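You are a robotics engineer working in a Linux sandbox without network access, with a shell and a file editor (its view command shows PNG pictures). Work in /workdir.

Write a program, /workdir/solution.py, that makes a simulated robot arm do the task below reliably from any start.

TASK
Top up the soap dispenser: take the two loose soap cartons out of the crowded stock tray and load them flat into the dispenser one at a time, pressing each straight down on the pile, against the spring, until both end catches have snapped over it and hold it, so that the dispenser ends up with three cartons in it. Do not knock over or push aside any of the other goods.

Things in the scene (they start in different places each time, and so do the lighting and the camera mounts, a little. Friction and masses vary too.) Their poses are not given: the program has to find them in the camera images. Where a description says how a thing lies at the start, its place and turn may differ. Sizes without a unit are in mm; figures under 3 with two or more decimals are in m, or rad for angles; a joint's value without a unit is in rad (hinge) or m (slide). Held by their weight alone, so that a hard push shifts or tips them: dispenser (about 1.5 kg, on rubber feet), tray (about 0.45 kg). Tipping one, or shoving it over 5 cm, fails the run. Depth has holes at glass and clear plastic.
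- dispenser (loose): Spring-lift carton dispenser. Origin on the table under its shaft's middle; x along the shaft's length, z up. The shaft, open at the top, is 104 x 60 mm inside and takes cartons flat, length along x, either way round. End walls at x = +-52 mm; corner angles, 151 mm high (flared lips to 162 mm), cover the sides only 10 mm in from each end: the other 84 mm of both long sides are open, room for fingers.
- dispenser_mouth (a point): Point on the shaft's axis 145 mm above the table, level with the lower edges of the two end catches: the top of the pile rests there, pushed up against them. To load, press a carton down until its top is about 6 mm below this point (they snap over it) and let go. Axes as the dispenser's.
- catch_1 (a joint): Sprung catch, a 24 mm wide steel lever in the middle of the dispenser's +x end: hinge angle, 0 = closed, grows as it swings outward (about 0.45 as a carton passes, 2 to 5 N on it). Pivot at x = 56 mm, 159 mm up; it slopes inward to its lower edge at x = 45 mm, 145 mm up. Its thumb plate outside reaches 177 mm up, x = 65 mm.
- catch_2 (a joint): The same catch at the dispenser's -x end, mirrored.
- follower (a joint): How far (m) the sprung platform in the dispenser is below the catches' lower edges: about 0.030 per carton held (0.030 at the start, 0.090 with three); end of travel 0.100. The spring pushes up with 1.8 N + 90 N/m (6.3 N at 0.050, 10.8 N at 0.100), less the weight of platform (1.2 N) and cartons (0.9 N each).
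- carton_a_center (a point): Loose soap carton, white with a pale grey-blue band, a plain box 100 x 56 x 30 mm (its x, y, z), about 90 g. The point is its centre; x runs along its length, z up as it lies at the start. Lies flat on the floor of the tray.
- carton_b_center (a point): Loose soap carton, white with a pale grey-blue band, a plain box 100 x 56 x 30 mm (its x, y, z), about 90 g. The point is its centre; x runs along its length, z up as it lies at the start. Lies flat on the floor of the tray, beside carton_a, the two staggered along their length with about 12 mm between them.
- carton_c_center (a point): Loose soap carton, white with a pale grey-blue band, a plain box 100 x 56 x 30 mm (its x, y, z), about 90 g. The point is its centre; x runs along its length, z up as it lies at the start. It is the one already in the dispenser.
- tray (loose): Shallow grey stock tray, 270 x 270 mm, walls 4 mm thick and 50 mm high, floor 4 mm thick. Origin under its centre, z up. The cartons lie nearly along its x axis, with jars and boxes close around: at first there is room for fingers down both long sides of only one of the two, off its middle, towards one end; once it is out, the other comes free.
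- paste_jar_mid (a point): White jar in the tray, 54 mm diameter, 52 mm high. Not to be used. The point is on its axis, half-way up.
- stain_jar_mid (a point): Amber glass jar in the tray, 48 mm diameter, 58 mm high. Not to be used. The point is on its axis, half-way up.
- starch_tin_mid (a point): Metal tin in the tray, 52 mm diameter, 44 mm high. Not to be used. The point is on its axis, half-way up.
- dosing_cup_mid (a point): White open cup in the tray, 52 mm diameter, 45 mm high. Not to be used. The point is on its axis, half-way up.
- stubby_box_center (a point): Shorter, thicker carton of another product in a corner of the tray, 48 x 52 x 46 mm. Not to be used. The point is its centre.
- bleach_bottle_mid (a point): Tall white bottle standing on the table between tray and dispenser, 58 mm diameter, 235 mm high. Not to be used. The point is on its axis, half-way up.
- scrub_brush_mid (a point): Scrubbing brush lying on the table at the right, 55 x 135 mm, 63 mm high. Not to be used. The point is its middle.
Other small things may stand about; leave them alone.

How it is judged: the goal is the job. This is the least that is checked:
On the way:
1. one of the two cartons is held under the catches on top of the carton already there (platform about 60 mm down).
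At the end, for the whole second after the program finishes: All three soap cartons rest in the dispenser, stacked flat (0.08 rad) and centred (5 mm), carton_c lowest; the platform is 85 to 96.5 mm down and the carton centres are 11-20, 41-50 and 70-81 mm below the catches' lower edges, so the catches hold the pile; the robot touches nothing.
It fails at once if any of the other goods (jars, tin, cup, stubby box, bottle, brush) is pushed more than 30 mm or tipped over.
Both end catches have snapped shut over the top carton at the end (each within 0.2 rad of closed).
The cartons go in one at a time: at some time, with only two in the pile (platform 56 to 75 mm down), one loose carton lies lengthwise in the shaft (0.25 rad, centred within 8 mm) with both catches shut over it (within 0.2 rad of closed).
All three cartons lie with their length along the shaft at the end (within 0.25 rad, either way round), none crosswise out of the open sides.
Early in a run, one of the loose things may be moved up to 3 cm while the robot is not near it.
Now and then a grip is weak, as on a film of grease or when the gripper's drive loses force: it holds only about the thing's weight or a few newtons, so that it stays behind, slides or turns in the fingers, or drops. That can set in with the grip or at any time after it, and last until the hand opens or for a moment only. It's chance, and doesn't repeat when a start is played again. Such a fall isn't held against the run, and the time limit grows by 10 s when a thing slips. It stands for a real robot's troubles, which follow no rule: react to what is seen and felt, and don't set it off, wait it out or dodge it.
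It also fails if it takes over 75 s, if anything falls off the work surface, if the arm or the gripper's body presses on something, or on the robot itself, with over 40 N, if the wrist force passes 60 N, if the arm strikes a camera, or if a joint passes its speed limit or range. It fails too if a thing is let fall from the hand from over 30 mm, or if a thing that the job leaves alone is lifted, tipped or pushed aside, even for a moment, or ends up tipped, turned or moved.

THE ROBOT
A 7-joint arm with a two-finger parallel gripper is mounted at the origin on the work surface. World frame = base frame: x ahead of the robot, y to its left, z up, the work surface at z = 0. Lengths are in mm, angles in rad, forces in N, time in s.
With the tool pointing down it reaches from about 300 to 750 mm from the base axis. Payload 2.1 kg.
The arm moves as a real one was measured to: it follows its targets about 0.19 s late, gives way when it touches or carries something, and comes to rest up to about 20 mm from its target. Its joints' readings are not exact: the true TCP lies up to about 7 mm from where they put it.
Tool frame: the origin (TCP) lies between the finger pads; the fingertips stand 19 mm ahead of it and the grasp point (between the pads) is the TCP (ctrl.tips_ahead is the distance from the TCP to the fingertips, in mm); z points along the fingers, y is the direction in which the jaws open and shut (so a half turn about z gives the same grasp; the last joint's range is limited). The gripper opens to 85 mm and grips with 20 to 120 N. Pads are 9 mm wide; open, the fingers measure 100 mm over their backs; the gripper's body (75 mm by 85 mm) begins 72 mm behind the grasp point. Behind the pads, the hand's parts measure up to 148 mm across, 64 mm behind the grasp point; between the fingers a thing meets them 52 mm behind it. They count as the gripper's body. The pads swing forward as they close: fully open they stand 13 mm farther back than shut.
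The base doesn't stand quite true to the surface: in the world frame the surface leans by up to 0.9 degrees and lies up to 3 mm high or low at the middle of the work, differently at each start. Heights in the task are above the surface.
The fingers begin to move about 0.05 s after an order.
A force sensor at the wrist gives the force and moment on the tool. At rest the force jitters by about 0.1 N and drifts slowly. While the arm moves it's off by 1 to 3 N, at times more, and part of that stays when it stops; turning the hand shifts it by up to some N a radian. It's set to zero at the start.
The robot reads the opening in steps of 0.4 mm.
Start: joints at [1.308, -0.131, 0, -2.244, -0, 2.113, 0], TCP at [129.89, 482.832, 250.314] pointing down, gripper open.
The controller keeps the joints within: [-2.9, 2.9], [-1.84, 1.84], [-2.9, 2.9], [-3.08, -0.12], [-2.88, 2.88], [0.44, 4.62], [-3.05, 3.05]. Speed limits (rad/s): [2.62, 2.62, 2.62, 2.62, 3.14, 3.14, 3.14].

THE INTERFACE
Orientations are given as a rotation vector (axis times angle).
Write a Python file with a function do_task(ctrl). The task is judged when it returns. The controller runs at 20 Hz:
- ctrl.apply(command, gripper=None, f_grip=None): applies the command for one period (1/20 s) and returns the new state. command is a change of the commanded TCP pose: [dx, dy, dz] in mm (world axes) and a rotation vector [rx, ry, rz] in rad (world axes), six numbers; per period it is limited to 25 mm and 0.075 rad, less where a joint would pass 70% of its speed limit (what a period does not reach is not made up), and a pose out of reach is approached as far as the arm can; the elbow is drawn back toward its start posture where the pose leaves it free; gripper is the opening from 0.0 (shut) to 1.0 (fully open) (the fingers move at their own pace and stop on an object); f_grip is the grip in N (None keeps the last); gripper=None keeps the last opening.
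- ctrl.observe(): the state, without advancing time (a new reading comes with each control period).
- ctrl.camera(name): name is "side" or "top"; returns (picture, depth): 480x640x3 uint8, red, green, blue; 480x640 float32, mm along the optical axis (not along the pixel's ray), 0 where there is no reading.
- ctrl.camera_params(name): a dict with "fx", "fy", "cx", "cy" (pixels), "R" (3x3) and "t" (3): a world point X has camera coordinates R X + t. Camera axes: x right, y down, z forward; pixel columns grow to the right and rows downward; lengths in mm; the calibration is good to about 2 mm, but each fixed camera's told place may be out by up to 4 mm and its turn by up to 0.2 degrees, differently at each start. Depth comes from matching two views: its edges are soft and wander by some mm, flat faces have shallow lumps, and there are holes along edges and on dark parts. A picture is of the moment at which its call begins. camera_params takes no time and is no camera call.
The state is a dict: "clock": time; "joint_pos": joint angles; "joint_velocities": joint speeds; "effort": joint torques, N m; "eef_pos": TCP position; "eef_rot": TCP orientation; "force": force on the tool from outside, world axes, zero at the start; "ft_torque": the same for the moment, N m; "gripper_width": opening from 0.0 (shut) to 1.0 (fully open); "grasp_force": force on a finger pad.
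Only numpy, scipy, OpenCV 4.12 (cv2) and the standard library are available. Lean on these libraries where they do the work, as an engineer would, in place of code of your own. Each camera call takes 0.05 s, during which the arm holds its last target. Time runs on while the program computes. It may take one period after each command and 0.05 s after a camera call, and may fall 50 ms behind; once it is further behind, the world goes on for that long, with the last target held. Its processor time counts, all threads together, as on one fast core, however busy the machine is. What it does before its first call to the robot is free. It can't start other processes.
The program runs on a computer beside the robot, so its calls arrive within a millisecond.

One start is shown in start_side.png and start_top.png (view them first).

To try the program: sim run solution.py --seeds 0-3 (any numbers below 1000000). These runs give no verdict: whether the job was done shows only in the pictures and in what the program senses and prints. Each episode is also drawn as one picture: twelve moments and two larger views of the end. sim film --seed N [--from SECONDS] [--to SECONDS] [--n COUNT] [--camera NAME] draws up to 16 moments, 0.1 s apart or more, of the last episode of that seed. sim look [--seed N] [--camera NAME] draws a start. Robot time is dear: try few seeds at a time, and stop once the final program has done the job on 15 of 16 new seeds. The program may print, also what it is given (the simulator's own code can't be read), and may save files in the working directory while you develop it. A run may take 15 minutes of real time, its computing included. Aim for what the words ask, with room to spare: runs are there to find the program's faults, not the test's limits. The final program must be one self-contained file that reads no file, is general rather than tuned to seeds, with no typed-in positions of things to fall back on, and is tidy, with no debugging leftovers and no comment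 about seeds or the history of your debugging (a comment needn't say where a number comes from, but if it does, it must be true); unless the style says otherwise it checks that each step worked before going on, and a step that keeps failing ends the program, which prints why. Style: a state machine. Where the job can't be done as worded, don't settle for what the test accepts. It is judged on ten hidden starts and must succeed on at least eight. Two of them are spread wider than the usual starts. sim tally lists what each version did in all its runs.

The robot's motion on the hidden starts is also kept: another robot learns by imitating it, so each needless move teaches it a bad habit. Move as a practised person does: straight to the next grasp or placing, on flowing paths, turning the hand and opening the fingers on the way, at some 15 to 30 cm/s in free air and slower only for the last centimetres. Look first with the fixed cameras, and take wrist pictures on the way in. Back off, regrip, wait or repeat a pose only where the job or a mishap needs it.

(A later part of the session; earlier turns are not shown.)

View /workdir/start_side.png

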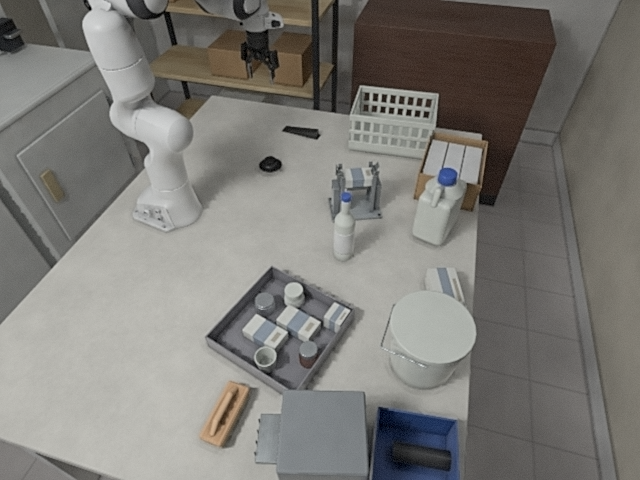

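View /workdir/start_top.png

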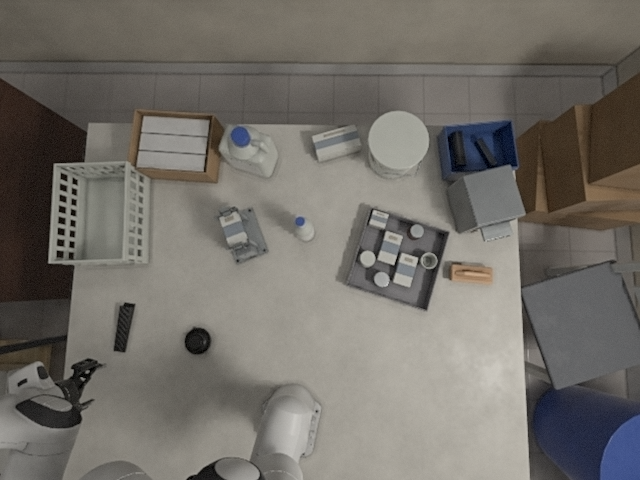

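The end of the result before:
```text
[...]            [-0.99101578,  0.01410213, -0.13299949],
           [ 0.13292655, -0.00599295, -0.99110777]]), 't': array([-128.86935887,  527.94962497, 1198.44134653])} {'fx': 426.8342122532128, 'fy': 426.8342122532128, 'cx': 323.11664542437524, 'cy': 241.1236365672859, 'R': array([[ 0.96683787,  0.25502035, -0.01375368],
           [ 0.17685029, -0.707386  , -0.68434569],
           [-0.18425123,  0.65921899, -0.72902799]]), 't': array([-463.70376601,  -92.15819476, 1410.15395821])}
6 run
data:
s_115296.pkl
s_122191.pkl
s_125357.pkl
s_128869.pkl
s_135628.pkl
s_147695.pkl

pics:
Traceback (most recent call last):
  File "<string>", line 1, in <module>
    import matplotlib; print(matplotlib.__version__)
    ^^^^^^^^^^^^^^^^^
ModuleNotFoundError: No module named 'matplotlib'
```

```bash
cd /workdir; cd data; mv s_135628.pkl 0.pkl; mv s_115296.pkl 1.pkl; mv s_147695.pkl 2.pkl; mv s_122191.pkl 3.pkl; mv s_125357.pkl 4.pkl; mv s_128869.pkl 5.pkl; cd ..
cat > u.py <<'E'
import numpy as np, cv2, pickle
def load(s): return pickle.load(open(f'data/{s}.pkl','rb'))
def cloud(dep,p):
    v,u=np.mgrid[:480,:640]
    c=np.stack([(u-p['cx'])/p['fx']*dep,(v-p['cy'])/p['fy']*dep,dep],-1)
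    return (c-p['t'])@p['R']
def proj(X,p):
    c=np.asarray(X)@p['R'].T+p['t']; return np.stack([c[...,0]/c[...,2]*p['fx']+p['cx'],c[...,1]/c[...,2]*p['fy']+p['cy']],-1)
def cmap(z,lo,hi,valid):
    im=cv2.applyColorMap(np.clip((z-lo)/(hi-lo)*255,0,255).astype(np.uint8),cv2.COLORMAP_TURBO); im[~valid]=0; return im
E
cat > v1.py <<'E'
from u import *
ims=[load(s)['top'][0][0][...,::-1] for s in range(6)]
cv2.imwrite('a.png',np.vstack([np.hstack(ims[:3]),np.hstack(ims[3:])]))
d=load(0)
rows=[]
for n in ('top','side'):
    im,dep=d[n][0];p=d[n+'_p'];W=cloud(dep,p)
    print(-p['R'].T@p['t'], np.std((d[n][1][1]-dep)[(dep>0)&(d[n][1][1]>0)&(abs(W[...,2])<10)]),np.std(d[n][1][0].astype(float)-im))
    rows.append(np.hstack([im[...,::-1],cmap(W[...,2],-20,180,dep>0),cmap(W[...,2],-12,12,dep>0)]))
cv2.imwrite('b.png',np.vstack(rows))
E
python3 v1.py; sim look --seed 0; sim look --seed 0 --camera foo
```

View /workdir/a.png

View /workdir/b.png

```text
[ 368.08907715 -145.62344074 1247.8815765 ] 3.7633896 2.66063300632569
[ 740.78761367 -883.47024819  946.92521311] 4.8583403 3.4119785984026993
picture: /workdir/pics/look_1.png
refused: cameras: side, top
```

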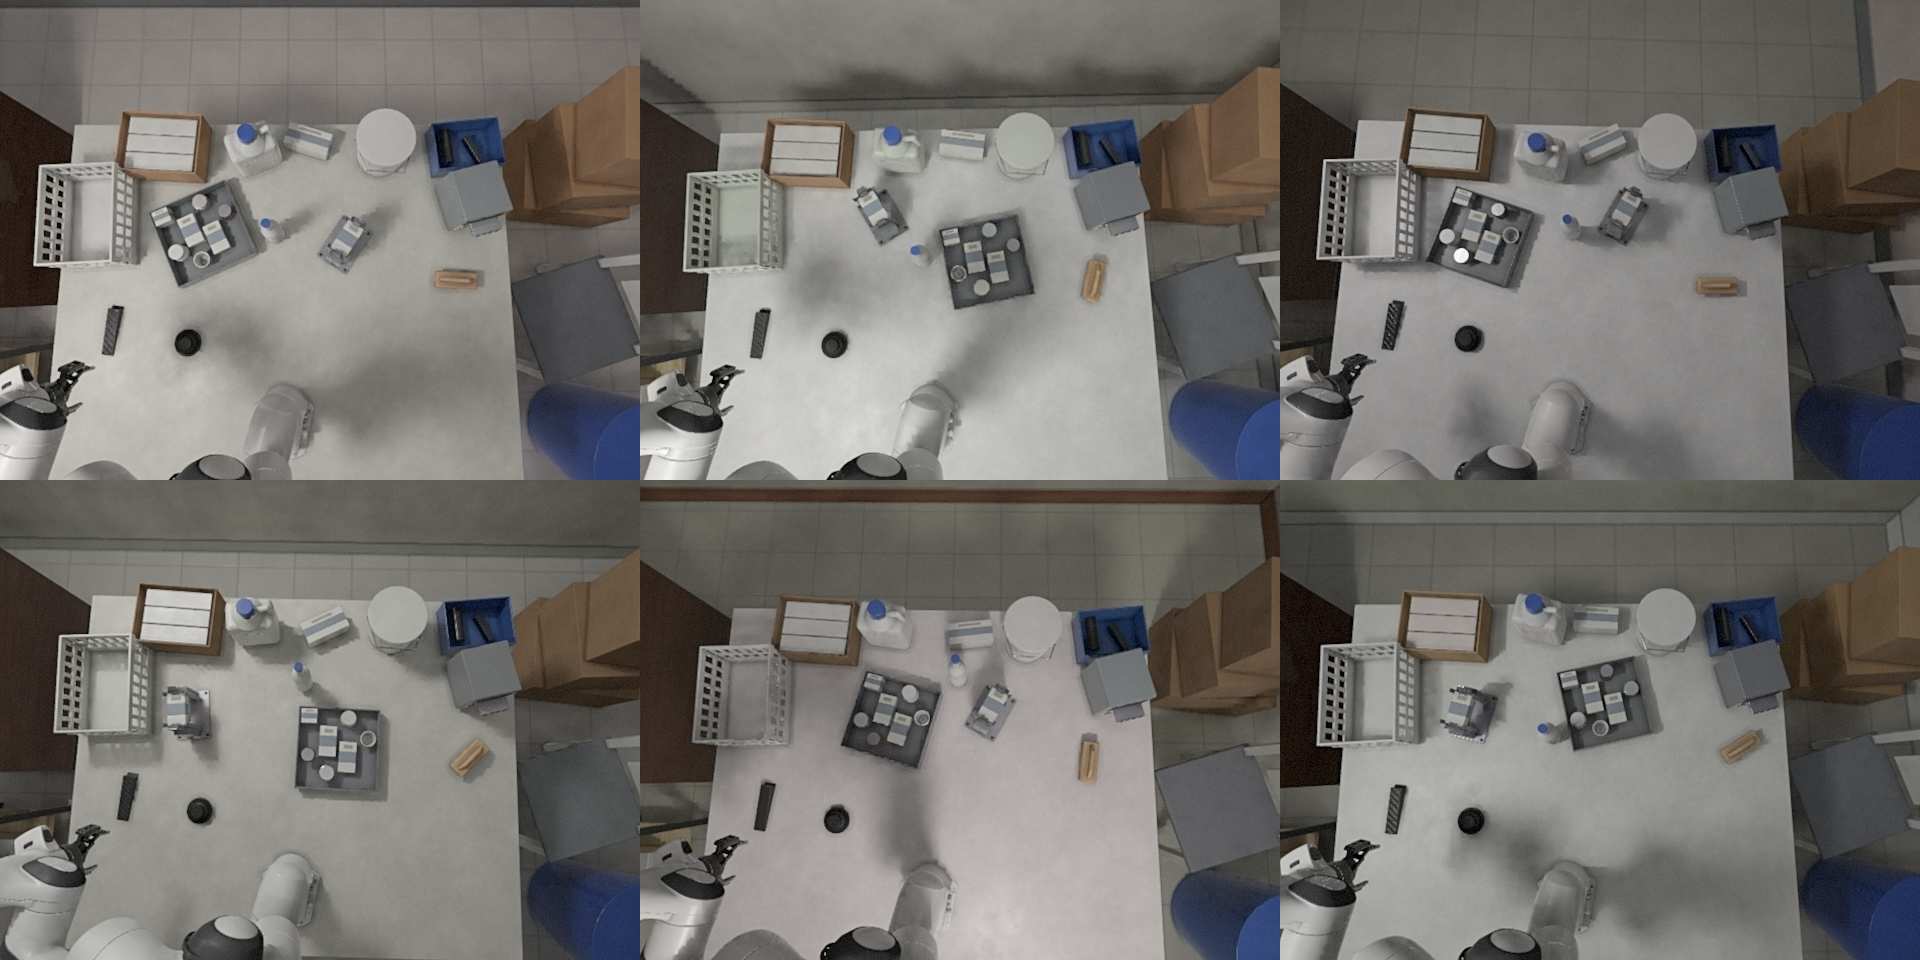

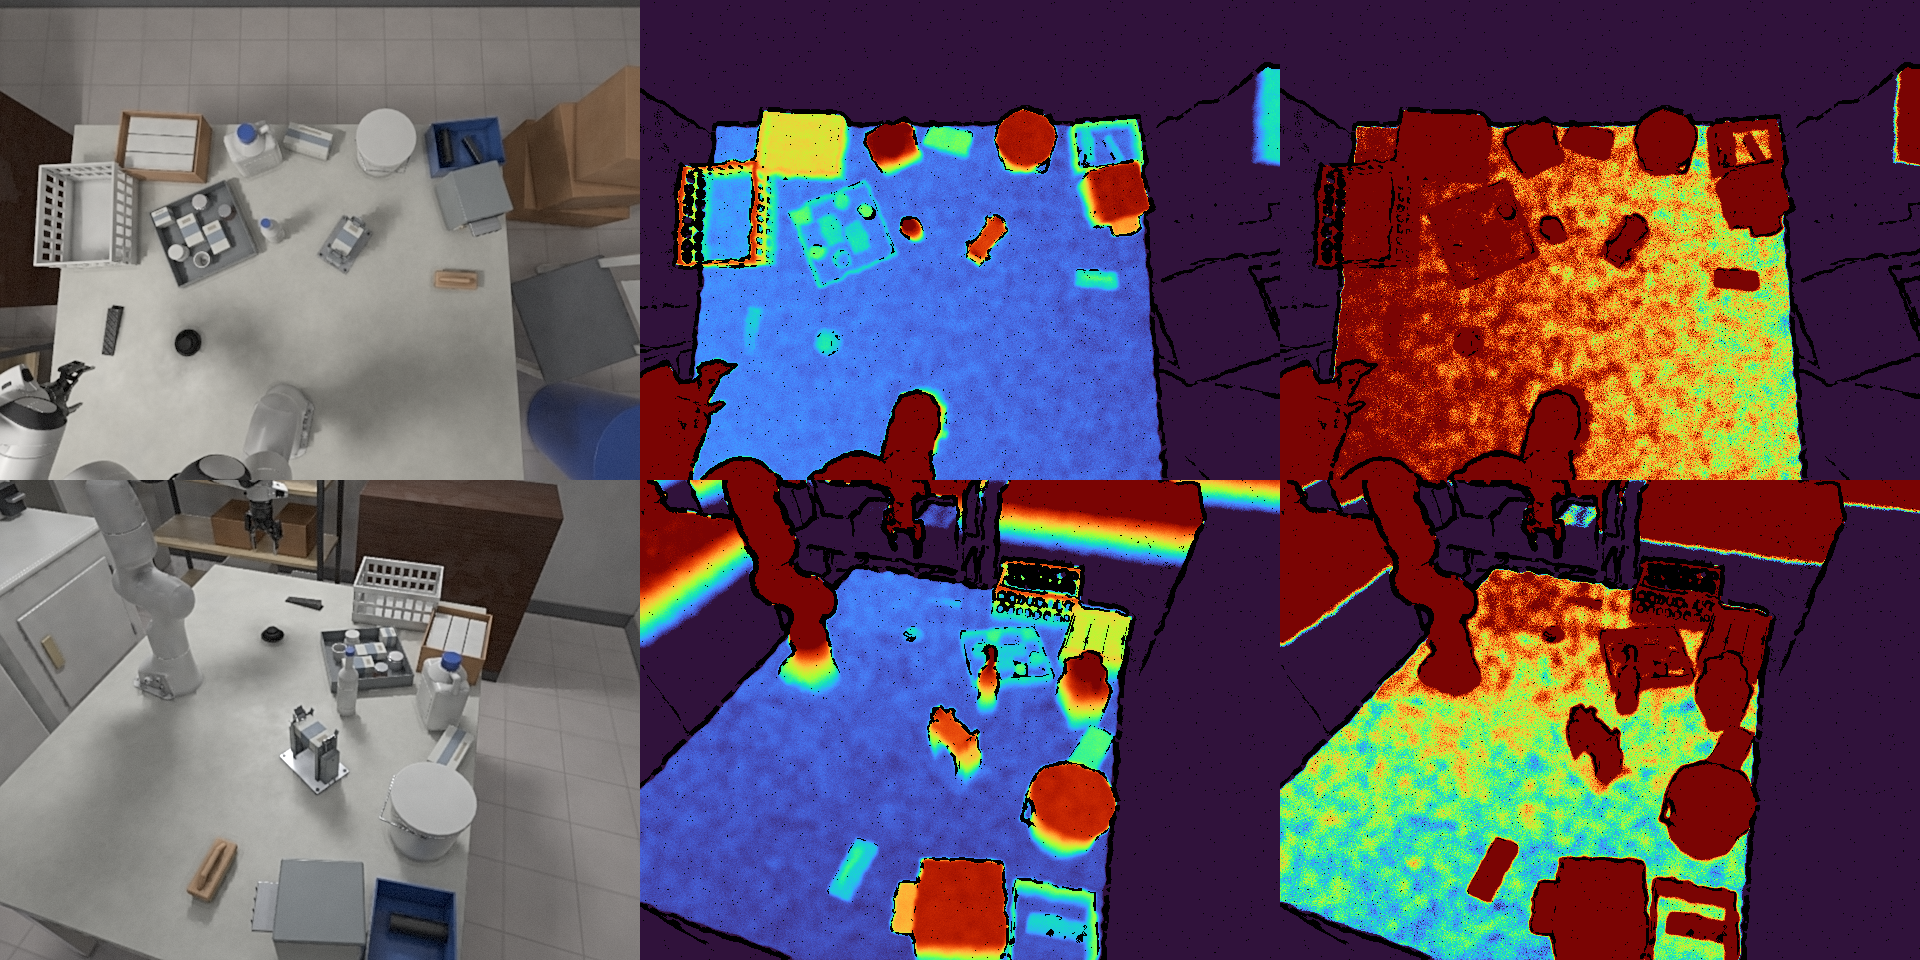

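```bash
cd /workdir; cat > v2.py <<'E'
from u import *
P={0:((349,238),(205,232)),1:((237,208),(346,260)),3:((180,228),(338,268))}
rows=[]
for s,pp in P.items():
    d=load(s); W=cloud(d['top'][0][1],d['top_p']); row=[]
    for (u,v),h in zip(pp,(40,60)):
        X=np.median(W[v-2:v+3,u-2:u+3].reshape(-1,3),0); print(X)
        for n in ('top','side'):
            im=np.mean([f[0] for f in d[n]],0).astype(np.uint8)[...,::-1]
            a,b=proj(X,d[n+'_p']).astype(int)
            row.append(cv2.resize(im[b-h:b+h,a-h:a+h],(480,480),interpolation=cv2.INTER_CUBIC))
    rows.append(np.hstack(row))
cv2.imwrite('a.png',np.vstack(rows))
for s in range(6):
    d=load(s)
    for n in ('top','side'):
      res=[]
      for k in range(3):
        dep=d[n][k][1];W=cloud(dep,d[n+'_p']); m0=(dep>0)&(abs(W[...,2])<30)&(W[...,0]>150)&(W[...,0]<800)&(abs(W[...,1])<550)
        Q=W[m0];m=np.ones(len(Q),bool);A=np.c_[Q[:,0]-500,Q[:,1],np.ones(len(Q))]
        for i in range(5):
            c=np.linalg.lstsq(A[m],Q[m,2],rcond=None)[0];r=Q[:,2]-A@c;m=abs(r)<7
        R=np.zeros((480,640),np.float32);R[m0]=r*m;res.append(cv2.GaussianBlur(R,(0,0),2))
      print(s,n,c.round(4),r[m].std(),np.corrcoef(res[0][m0],res[1][m0])[0,1])
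E
python3 v2.py
```

View /workdir/a.png

```text
[ 523.20119626 -204.85604345  151.57567905]
[562.66422793 265.34220949  33.0037794 ]
[624.63363655 151.81982013 140.71222298]
[ 466.2101095  -188.77335478   10.73036918]
[524.25139936 340.21514877 145.49557889]
[ 419.58987129 -149.46620963   10.10558144]
0 top [1.0000e-04 1.0100e-02 7.8337e+00] 2.9627733183553246 0.6905887960979611
0 side [-0.003   0.0101  1.3591] 2.8021669461334477 0.607012617232658
1 top [-0.0133  0.0025 -1.4986] 3.0579771896393426 0.6529948211845668
1 side [-1.260e-02 -8.000e-04 -8.044e-01] 2.9445021901487927 0.6766575784228195
2 top [0.0073 0.0108 0.0791] 3.0267175276873894 0.687872487613969
2 side [ 0.0069  0.0117 -2.5637] 2.8587497193062053 0.6304037520887139
3 top [ 0.0145  0.0019 -1.6294] 3.087564083487651 0.688135039021439
3 side [ 1.4200e-02  7.0000e-04 -9.7931e+00] 2.838568710931711 0.6721626158219176
4 top [-8.5000e-03 -2.4000e-03  4.1517e+00] 3.090500997771465 0.650112818371707
4 side [-1.0600e-02 -8.0000e-04  8.3249e+00] 2.940923324419584 0.7007804485884105
5 top [3.0000e-04 1.3300e-02 4.2796e+00] 3.011711616110325 0.6525191485504978
5 side [1.1000e-03 1.6000e-02 5.8491e+00] 2.9169657772212036 0.6700565795776019
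```

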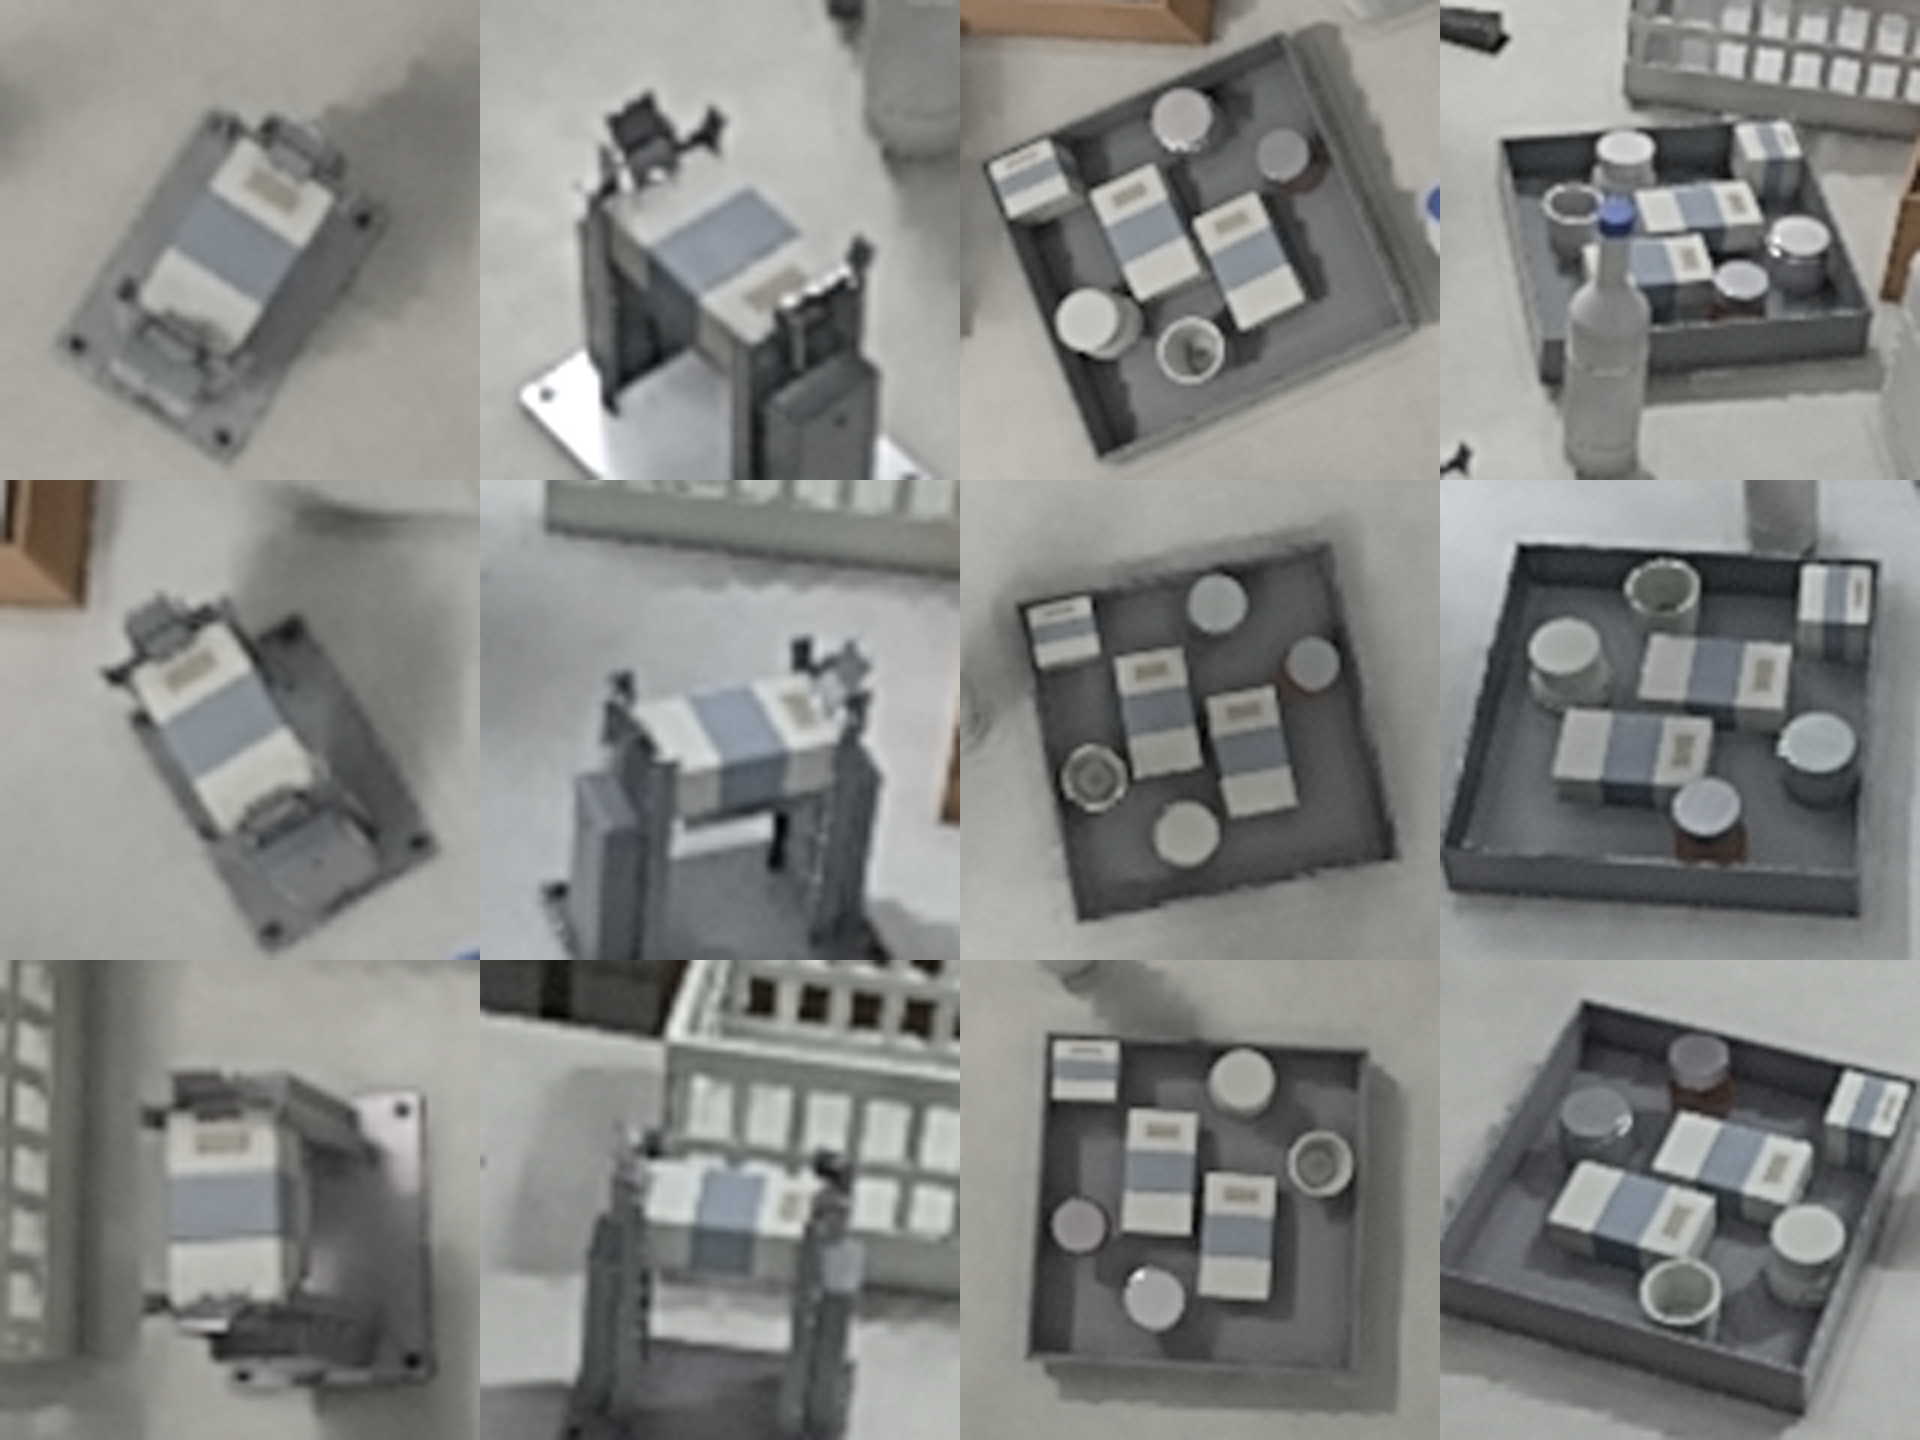

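```bash
cd /workdir; cat > probe.py <<'E'
import numpy as np, pickle
from scipy.spatial.transform import Rotation as Ro
def do_task(ctrl):
    s=ctrl.observe(); P=np.array([129.89,482.832,250.314]); R=Ro.from_rotvec(s['eef_rot']); log=[]; pics=[]
    def down(y): return Ro.from_euler('z',y)*Ro.from_euler('x',np.pi)
    def go(p,y,T,g=None,hold=1.0):
        nonlocal P,R
        d=np.array(p)-P; r=(down(y)*R.inv()).as_rotvec(); n=int(T*20); t=np.linspace(0,1,n+1); u=np.diff(10*t**3-15*t**4+6*t**5)
        for k in list(u)+[0]*int(hold*20):
            s=ctrl.apply(np.r_[d*k,r*k],gripper=g); P=P+d*k; R=Ro.from_rotvec(r*k)*R; log.append((P,R.as_rotvec(),s))
        pics.append((s,{n:ctrl.camera(n) for n in('top','side')}))
        print(p,(s['eef_pos']-P).round(1),(Ro.from_rotvec(s['eef_rot'])*R.inv()).as_rotvec().round(4),s['force'].round(2),s['gripper_width'])
    go([400,300,300],0.3,2)
    go([420,-100,330],0,2)
    go([500,-450,350],0,2)
    go([500,-450,350],-1.3,1.5)
    go([500,-450,350],-1.3,.2,g=.66)
    go([500,-450,350],-1.3,.2,g=0)
    go([380,-300,120],0,2,g=.9)
    go([380,-300,50],0,1)
    for d in (2,4,6,8,4,0): go([380+d,-300+d,50+d],0,.2,hold=.6)
    pickle.dump((log,pics,{n:ctrl.camera_params(n) for n in('top','side')}),open('data/probe.pkl','wb'))
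E
sim run probe.py --seeds 2
cat > v3.py <<'E'
from u import *
C={0:(205,232),1:(346,260),2:(203,236),3:(338,268),4:(251,238),5:(326,223)}
PL={0:(0,.01,2),1:(-.013,.001,-1),2:(.007,.011,-1),3:(.014,.001,-2),4:(-.009,-.002,2),5:(0,.014,2)}
o=[]
for s,(u,v) in C.items():
    d=load(s);p=d['top_p'];W=cloud(d['top'][0][1],p);X=np.median(W[v-2:v+3,u-2:u+3].reshape(-1,3),0)
    a,b=np.mgrid[160:-160:-.5,160:-160:-.5];x=X[0]+a;y=X[1]+b;pl=PL[s]
    m=proj(np.stack([x,y,34+pl[0]*(x-500)+pl[1]*y+pl[2]],-1),p).astype(np.float32)
    o.append(cv2.remap(np.mean([f[0] for f in d['top']],0).astype(np.uint8)[...,::-1],m,None,cv2.INTER_CUBIC))
cv2.imwrite('a.png',np.vstack([np.hstack(o[:3]),np.hstack(o[3:])]))
log,pics,cp=pickle.load(open('data/probe.pkl','rb'))
o=[]
for i,n in [(0,'top'),(0,'side'),(1,'side'),(2,'side'),(3,'side'),(4,'side'),(5,'side'),(2,'top'),(3,'top'),(6,'side'),(7,'side'),(7,'top')]:
    s,im=pics[i];a,b=proj(s['eef_pos']+[0,0,60],cp[n]);h=70 if n=='side' and 2<=i<=5 else 50
    o.append(cv2.resize(cv2.getRectSubPix(im[n][0][...,::-1].copy(),(2*h,2*h),(int(a),int(b))),(480,480),interpolation=cv2.INTER_CUBIC))
cv2.imwrite('b.png',np.vstack([np.hstack(o[i:i+4]) for i in(0,4,8)]))
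np.set_printoptions(precision=1,suppress=True,linewidth=200)
for P,r,s in log[60:120:3]+log[-136::2]: print(round(s['clock'],2),P,s['eef_pos']-P,s['force'])
E
python3 v3.py
```

View /workdir/a.png

View /workdir/b.png

```text
seed 2: ran (26.51 s, 0.11 s of it while the program computed)
  peaks (forces smoothed over 0.04 s; joint_speed as a share of its limit): {'wrist_N': 1.24, 'joint_speed': 0.46}
  printed:
    [400, 300, 300] [-0.5  0.2 -4.8] [ 0.015  -0.0067  0.012 ] [-0.08 -0.32  0.08] 0.9981147540983607
    [420, -100, 330] [-1.6 -1.6 -4.9] [-0.0188 -0.0031 -0.0086] [-0.23  0.04  0.23] 0.9981147540983607
    [500, -450, 350] [ 3.9  2.8 -5.3] [ 0.0015 -0.0166 -0.0028] [-0.37 -0.41 -0.4 ] 0.9981147540983607
    [500, -450, 350] [ 3.9  2.3 -6.2] [ 0.0043 -0.0162  0.0385] [-0.63  0.02  0.14] 0.9981147540983607
    [500, -450, 350] [ 4.3  2.  -6.6] [ 0.0046 -0.0155  0.0384] [-0.37 -0.23  0.19] 0.661088992974239
    [500, -450, 350] [ 4.5  1.9 -6.8] [ 0.0049 -0.0154  0.0384] [-0.3  -0.27 -0.05] 0.0
    [380, -300, 120] [ 5.8 -0.  -5.8] [0.0218 0.0045 0.0037] [-0.09 -0.53 -0.4 ] 0.8987353629976581
    [380, -300, 50] [ 0.5  4.9 -2.3] [0.0177 0.0002 0.0044] [-0.36  0.18  0.06] 0.8987353629976581
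    [382, -298, 52] [-0.   4.8 -4.4] [0.0174 0.0006 0.0096] [-0.37 -0.32 -0.27] 0.8987353629976581
    [384, -296, 54] [-0.2  4.5 -6.1] [0.0167 0.0002 0.0149] [-0.2  -0.12 -0.28] 0.8987353629976581
    [386, -294, 56] [ 0.5  3.6 -7.2] [ 0.0149 -0.0016  0.0202] [-0.09 -0.38  0.12] 0.8987353629976581
    [388, -292, 58] [ 1.   2.7 -8.2] [ 0.0131 -0.0036  0.0253] [-0.34 -0.17  0.35] 0.8987353629976581
    [384, -296, 54] [ 2.1  2.8 -4.1] [ 0.0116 -0.0025  0.0163] [-0.32 -0.44  0.16] 0.8987353629976581
    [380, -300, 50] [ 3.4  3.3 -0.2] [ 0.0104 -0.0015  0.0084] [-0.16 -0.23  0.25] 0.8987353629976581
seed 2 drawn, picture: /workdir/pics/film_7_2.png
1 run
3.15 [400.  299.9 300. ] [-0.4  0.1 -4.8] [ 0.2 -0.3  0. ]
3.3 [400.2 296.6 300.3] [-0.4  3.3 -5.1] [-0.  -0.4  0. ]
3.45 [400.8 283.8 301.2] [-0.3 14.3 -6.1] [-0.7  0.4 -0. ]
3.6 [402.1 258.6 303.1] [ 1.7 32.4 -8.4] [-0.6  0.3  0.2]
3.75 [404.  220.9 305.9] [  5.4  53.5 -10.1] [-0.7  1.3  0.5]
3.9 [406.3 173.  309.5] [  9.1  68.7 -11. ] [-0.6  1.6  0.6]
4.05 [409.1 118.7 313.6] [ 12.2  74.9 -10.4] [ 1.9 -0.4 -1.3]
4.2 [411.9  62.7 317.8] [13.3 73.9 -9. ] [-0.5  0.6  0.5]
4.35 [414.5  10.1 321.7] [12.2 67.6 -7.6] [-0.9 -0.2 -0.8]
4.5 [416.7 -34.8 325.1] [10.1 57.2 -6.4] [-2.   0.7  1.8]
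4.65 [418.4 -68.4 327.6] [ 7.6 44.1 -6.5] [-0.1 -1.7  1.2]
4.8 [419.5 -89.4 329.2] [ 3.7 30.3 -8.4] [ 0.1 -0.4 -0.6]
4.95 [419.9 -98.5 329.9] [ 1.1 17.4 -7.4] [-0.4 -0.7 -0.6]
5.1 [ 420. -100.  330.] [ 0.3  6.9 -5.3] [ 0.2 -1.3 -0.7]
5.25 [ 420. -100.  330.] [-0.   2.3 -4.7] [-0.3 -0.3  0.1]
5.4 [ 420. -100.  330.] [-0.2  1.5 -4.8] [-0.6  0.2  0.2]
5.55 [ 420. -100.  330.] [-0.4  0.5 -5. ] [-0.5 -0.1  0. ]
5.7 [ 420. -100.  330.] [-0.8 -1.  -5.1] [-0.  -0.2  0.3]
5.85 [ 420. -100.  330.] [-1.2 -1.5 -5. ] [-0.4 -0.6  0.3]
6.0 [ 420. -100.  330.] [-1.5 -1.7 -4.9] [-0.3 -0.1  0.1]
17.65 [ 380.  -300.   119.9] [ 5.9  0.2 -5.8] [-0.1 -0.6 -0.2]
17.75 [ 380.  -300.   118.1] [ 5.9  0.2 -4. ] [-0.4 -0.4 -0.4]
17.85 [ 380.  -300.   112.8] [5.9 0.3 1.2] [-0.2 -0.6  0.1]
17.95 [ 380.  -300.   103.5] [5.7 0.6 9.5] [-0.3 -0.7  0.2]
18.05 [ 380.  -300.    91.5] [ 4.8  1.4 18.8] [ 0.1 -0.6  1.1]
18.15 [ 380.  -300.    78.5] [ 3.8  2.3 25.8] [ 0.1 -0.3  0.2]
18.25 [ 380.  -300.    66.5] [ 2.8  3.1 27.9] [0.  0.1 0.9]
18.35 [ 380.  -300.    57.2] [ 2.   3.9 24.6] [ 0.5 -0.5  0.4]
18.45 [ 380.  -300.    51.9] [ 1.4  4.3 17.3] [ 0.   0.5 -0.1]
18.55 [ 380.  -300.    50.1] [1.  4.5 8.4] [-0.4  0.6 -1.5]
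18.65 [ 380. -300.   50.] [0.5 4.8 1.3] [-0.  -0.4 -0.4]
18.75 [ 380. -300.   50.] [ 0.3  5.1 -1.9] [-0.2 -0.1 -0.5]
18.85 [ 380. -300.   50.] [ 0.3  5.1 -2.4] [ 0.  -0.1  0.2]
18.95 [ 380. -300.   50.] [ 0.5  5.  -2.3] [-0.2  0.3 -0. ]
19.05 [ 380. -300.   50.] [ 0.6  5.  -2.3] [-0.3  0.1  0. ]
19.15 [ 380. -300.   50.] [ 0.5  5.  -2.3] [-0.4  0.   0.1]
19.25 [ 380. -300.   50.] [ 0.6  5.  -2.3] [-0.4  0.1  0.1]
19.35 [ 380. -300.   50.] [ 0.5  4.9 -2.3] [-0.3 -0.1  0.1]
19.45 [ 380. -300.   50.] [ 0.5  4.9 -2.3] [-0.1  0.1  0.1]
19.55 [ 380. -300.   50.] [ 0.5  4.9 -2.3] [-0.4  0.1  0.1]
19.75 [ 380.2 -299.8   50.2] [ 0.3  4.7 -2.5] [-0.4  0.   0. ]
19.85 [ 381.8 -298.2   51.8] [-1.3  3.1 -4.1] [-0.5 -0.2 -0.1]
19.95 [ 382. -298.   52.] [-1.1  3.3 -4.3] [ 0.  -0.1 -0.4]
20.05 [ 382. -298.   52.] [-0.4  4.2 -4.3] [-0.4 -0.4 -0. ]
20.15 [ 382. -298.   52.] [ 0.1  4.9 -4.3] [-0.3 -0.4 -0.3]
20.25 [ 382. -298.   52.] [ 0.2  5.1 -4.3] [-0.4 -0.3 -0. ]
20.35 [ 382. -298.   52.] [ 0.1  5.  -4.3] [-0.5 -0.5 -0.2]
20.45 [ 382. -298.   52.] [ 0.   4.8 -4.3] [-0.5 -0.4 -0.2]
20.65 [ 382.2 -297.8   52.2] [-0.3  4.5 -4.5] [-0.5 -0.4 -0.3]
20.75 [ 383.8 -296.2   53.8] [-1.8  3.  -6.1] [-0.5 -0.3 -0.3]
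20.85 [ 384. -296.   54.] [-1.6  3.3 -6.3] [-0.5 -0.6 -0.2]
20.95 [ 384. -296.   54.] [-0.8  4.  -6.2] [-0.2 -0.4 -0. ]
21.05 [ 384. -296.   54.] [-0.2  4.6 -6.1] [-0.2  0.3  0.1]
21.15 [ 384. -296.   54.] [ 0.   4.7 -6. ] [-0.3 -0.1 -0.2]
21.25 [ 384. -296.   54.] [-0.   4.7 -6.1] [-0.3 -0.  -0.2]
21.35 [ 384. -296.   54.] [-0.1  4.5 -6.1] [-0.3 -0.  -0.1]
21.55 [ 384.2 -295.8   54.2] [-0.5  4.2 -6.3] [-0.1 -0.1 -0.1]
21.65 [ 385.8 -294.2   55.8] [-1.9  2.7 -7.9] [-0.5 -0.3 -0.1]
21.75 [ 386. -294.   56.] [-1.5  2.7 -7.8] [-0.7 -0.4 -0. ]
21.85 [ 386. -294.   56.] [-0.4  3.2 -7.5] [-0.2 -0.9 -0.2]
21.95 [ 386. -294.   56.] [ 0.4  3.6 -7.3] [-0.  -0.7 -0.1]
22.05 [ 386. -294.   56.] [ 0.6  3.7 -7.2] [ 0.  -0.9 -0.2]
22.15 [ 386. -294.   56.] [ 0.6  3.7 -7.2] [-0.3 -0.6  0.1]
22.25 [ 386. -294.   56.] [ 0.5  3.6 -7.2] [-0.3 -0.6  0. ]
22.45 [ 386.2 -293.8   56.2] [ 0.2  3.3 -7.4] [-0.2 -0.4  0.1]
22.55 [ 387.8 -292.2   57.8] [-1.3  1.7 -9. ] [-0.2 -0.8 -0.2]
22.65 [ 388. -292.   58.] [-0.9  1.8 -9. ] [-0.6 -0.6  0. ]
22.75 [ 388. -292.   58.] [ 0.2  2.4 -8.6] [-0.5 -0.5  0.2]
22.85 [ 388. -292.   58.] [ 1.   2.7 -8.2] [-0.4 -0.2 -0.1]
22.95 [ 388. -292.   58.] [ 1.2  2.9 -8.2] [-0.1 -0.1  0.1]
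23.05 [ 388. -292.   58.] [ 1.2  2.8 -8.1] [-0.6 -0.2  0.2]
23.15 [ 388. -292.   58.] [ 1.1  2.7 -8.1] [-0.5 -0.5  0.4]
23.35 [ 387.6 -292.4   57.6] [ 1.4  3.  -7.7] [-0.4 -0.3  0.3]
23.45 [ 384.4 -295.6   54.4] [ 4.5  6.1 -4.5] [-0.3 -0.2  0.3]
23.55 [ 384. -296.   54.] [ 4.2  5.6 -4.1] [-0.1 -0.2  0. ]
23.65 [ 384. -296.   54.] [ 2.9  3.9 -4.2] [ 0.  -0.2 -0. ]
23.75 [ 384. -296.   54.] [ 2.2  2.9 -4.2] [-0.1 -0.3  0.3]
23.85 [ 384. -296.   54.] [ 2.1  2.8 -4.1] [-0.4 -0.6  0.2]
23.95 [ 384. -296.   54.] [ 2.1  2.8 -4.2] [-0.4 -0.2  0.4]
24.05 [ 384. -296.   54.] [ 2.1  2.8 -4.1] [-0.4 -0.4  0.3]
24.25 [ 383.6 -296.4   53.6] [ 2.5  3.2 -3.7] [-0.2 -0.3  0.2]
24.35 [ 380.4 -299.6   50.4] [ 5.6  6.3 -0.6] [-0.4 -0.5  0.5]
24.45 [ 380. -300.   50.] [ 5.5  6.  -0.1] [-0.1 -0.2  0.1]
24.55 [ 380. -300.   50.] [ 4.3  4.5 -0.2] [ 0.1 -0.5  0.4]
24.65 [ 380. -300.   50.] [ 3.6  3.5 -0.2] [-0.1 -0.7  0.1]
24.75 [ 380. -300.   50.] [ 3.5  3.4 -0.2] [-0.3 -0.4  0.1]
24.85 [ 380. -300.   50.] [ 3.5  3.3 -0.1] [-0.3 -0.5  0.1]
24.95 [ 380. -300.   50.] [ 3.4  3.4 -0.2] [ 0.  -0.4  0.3]
```

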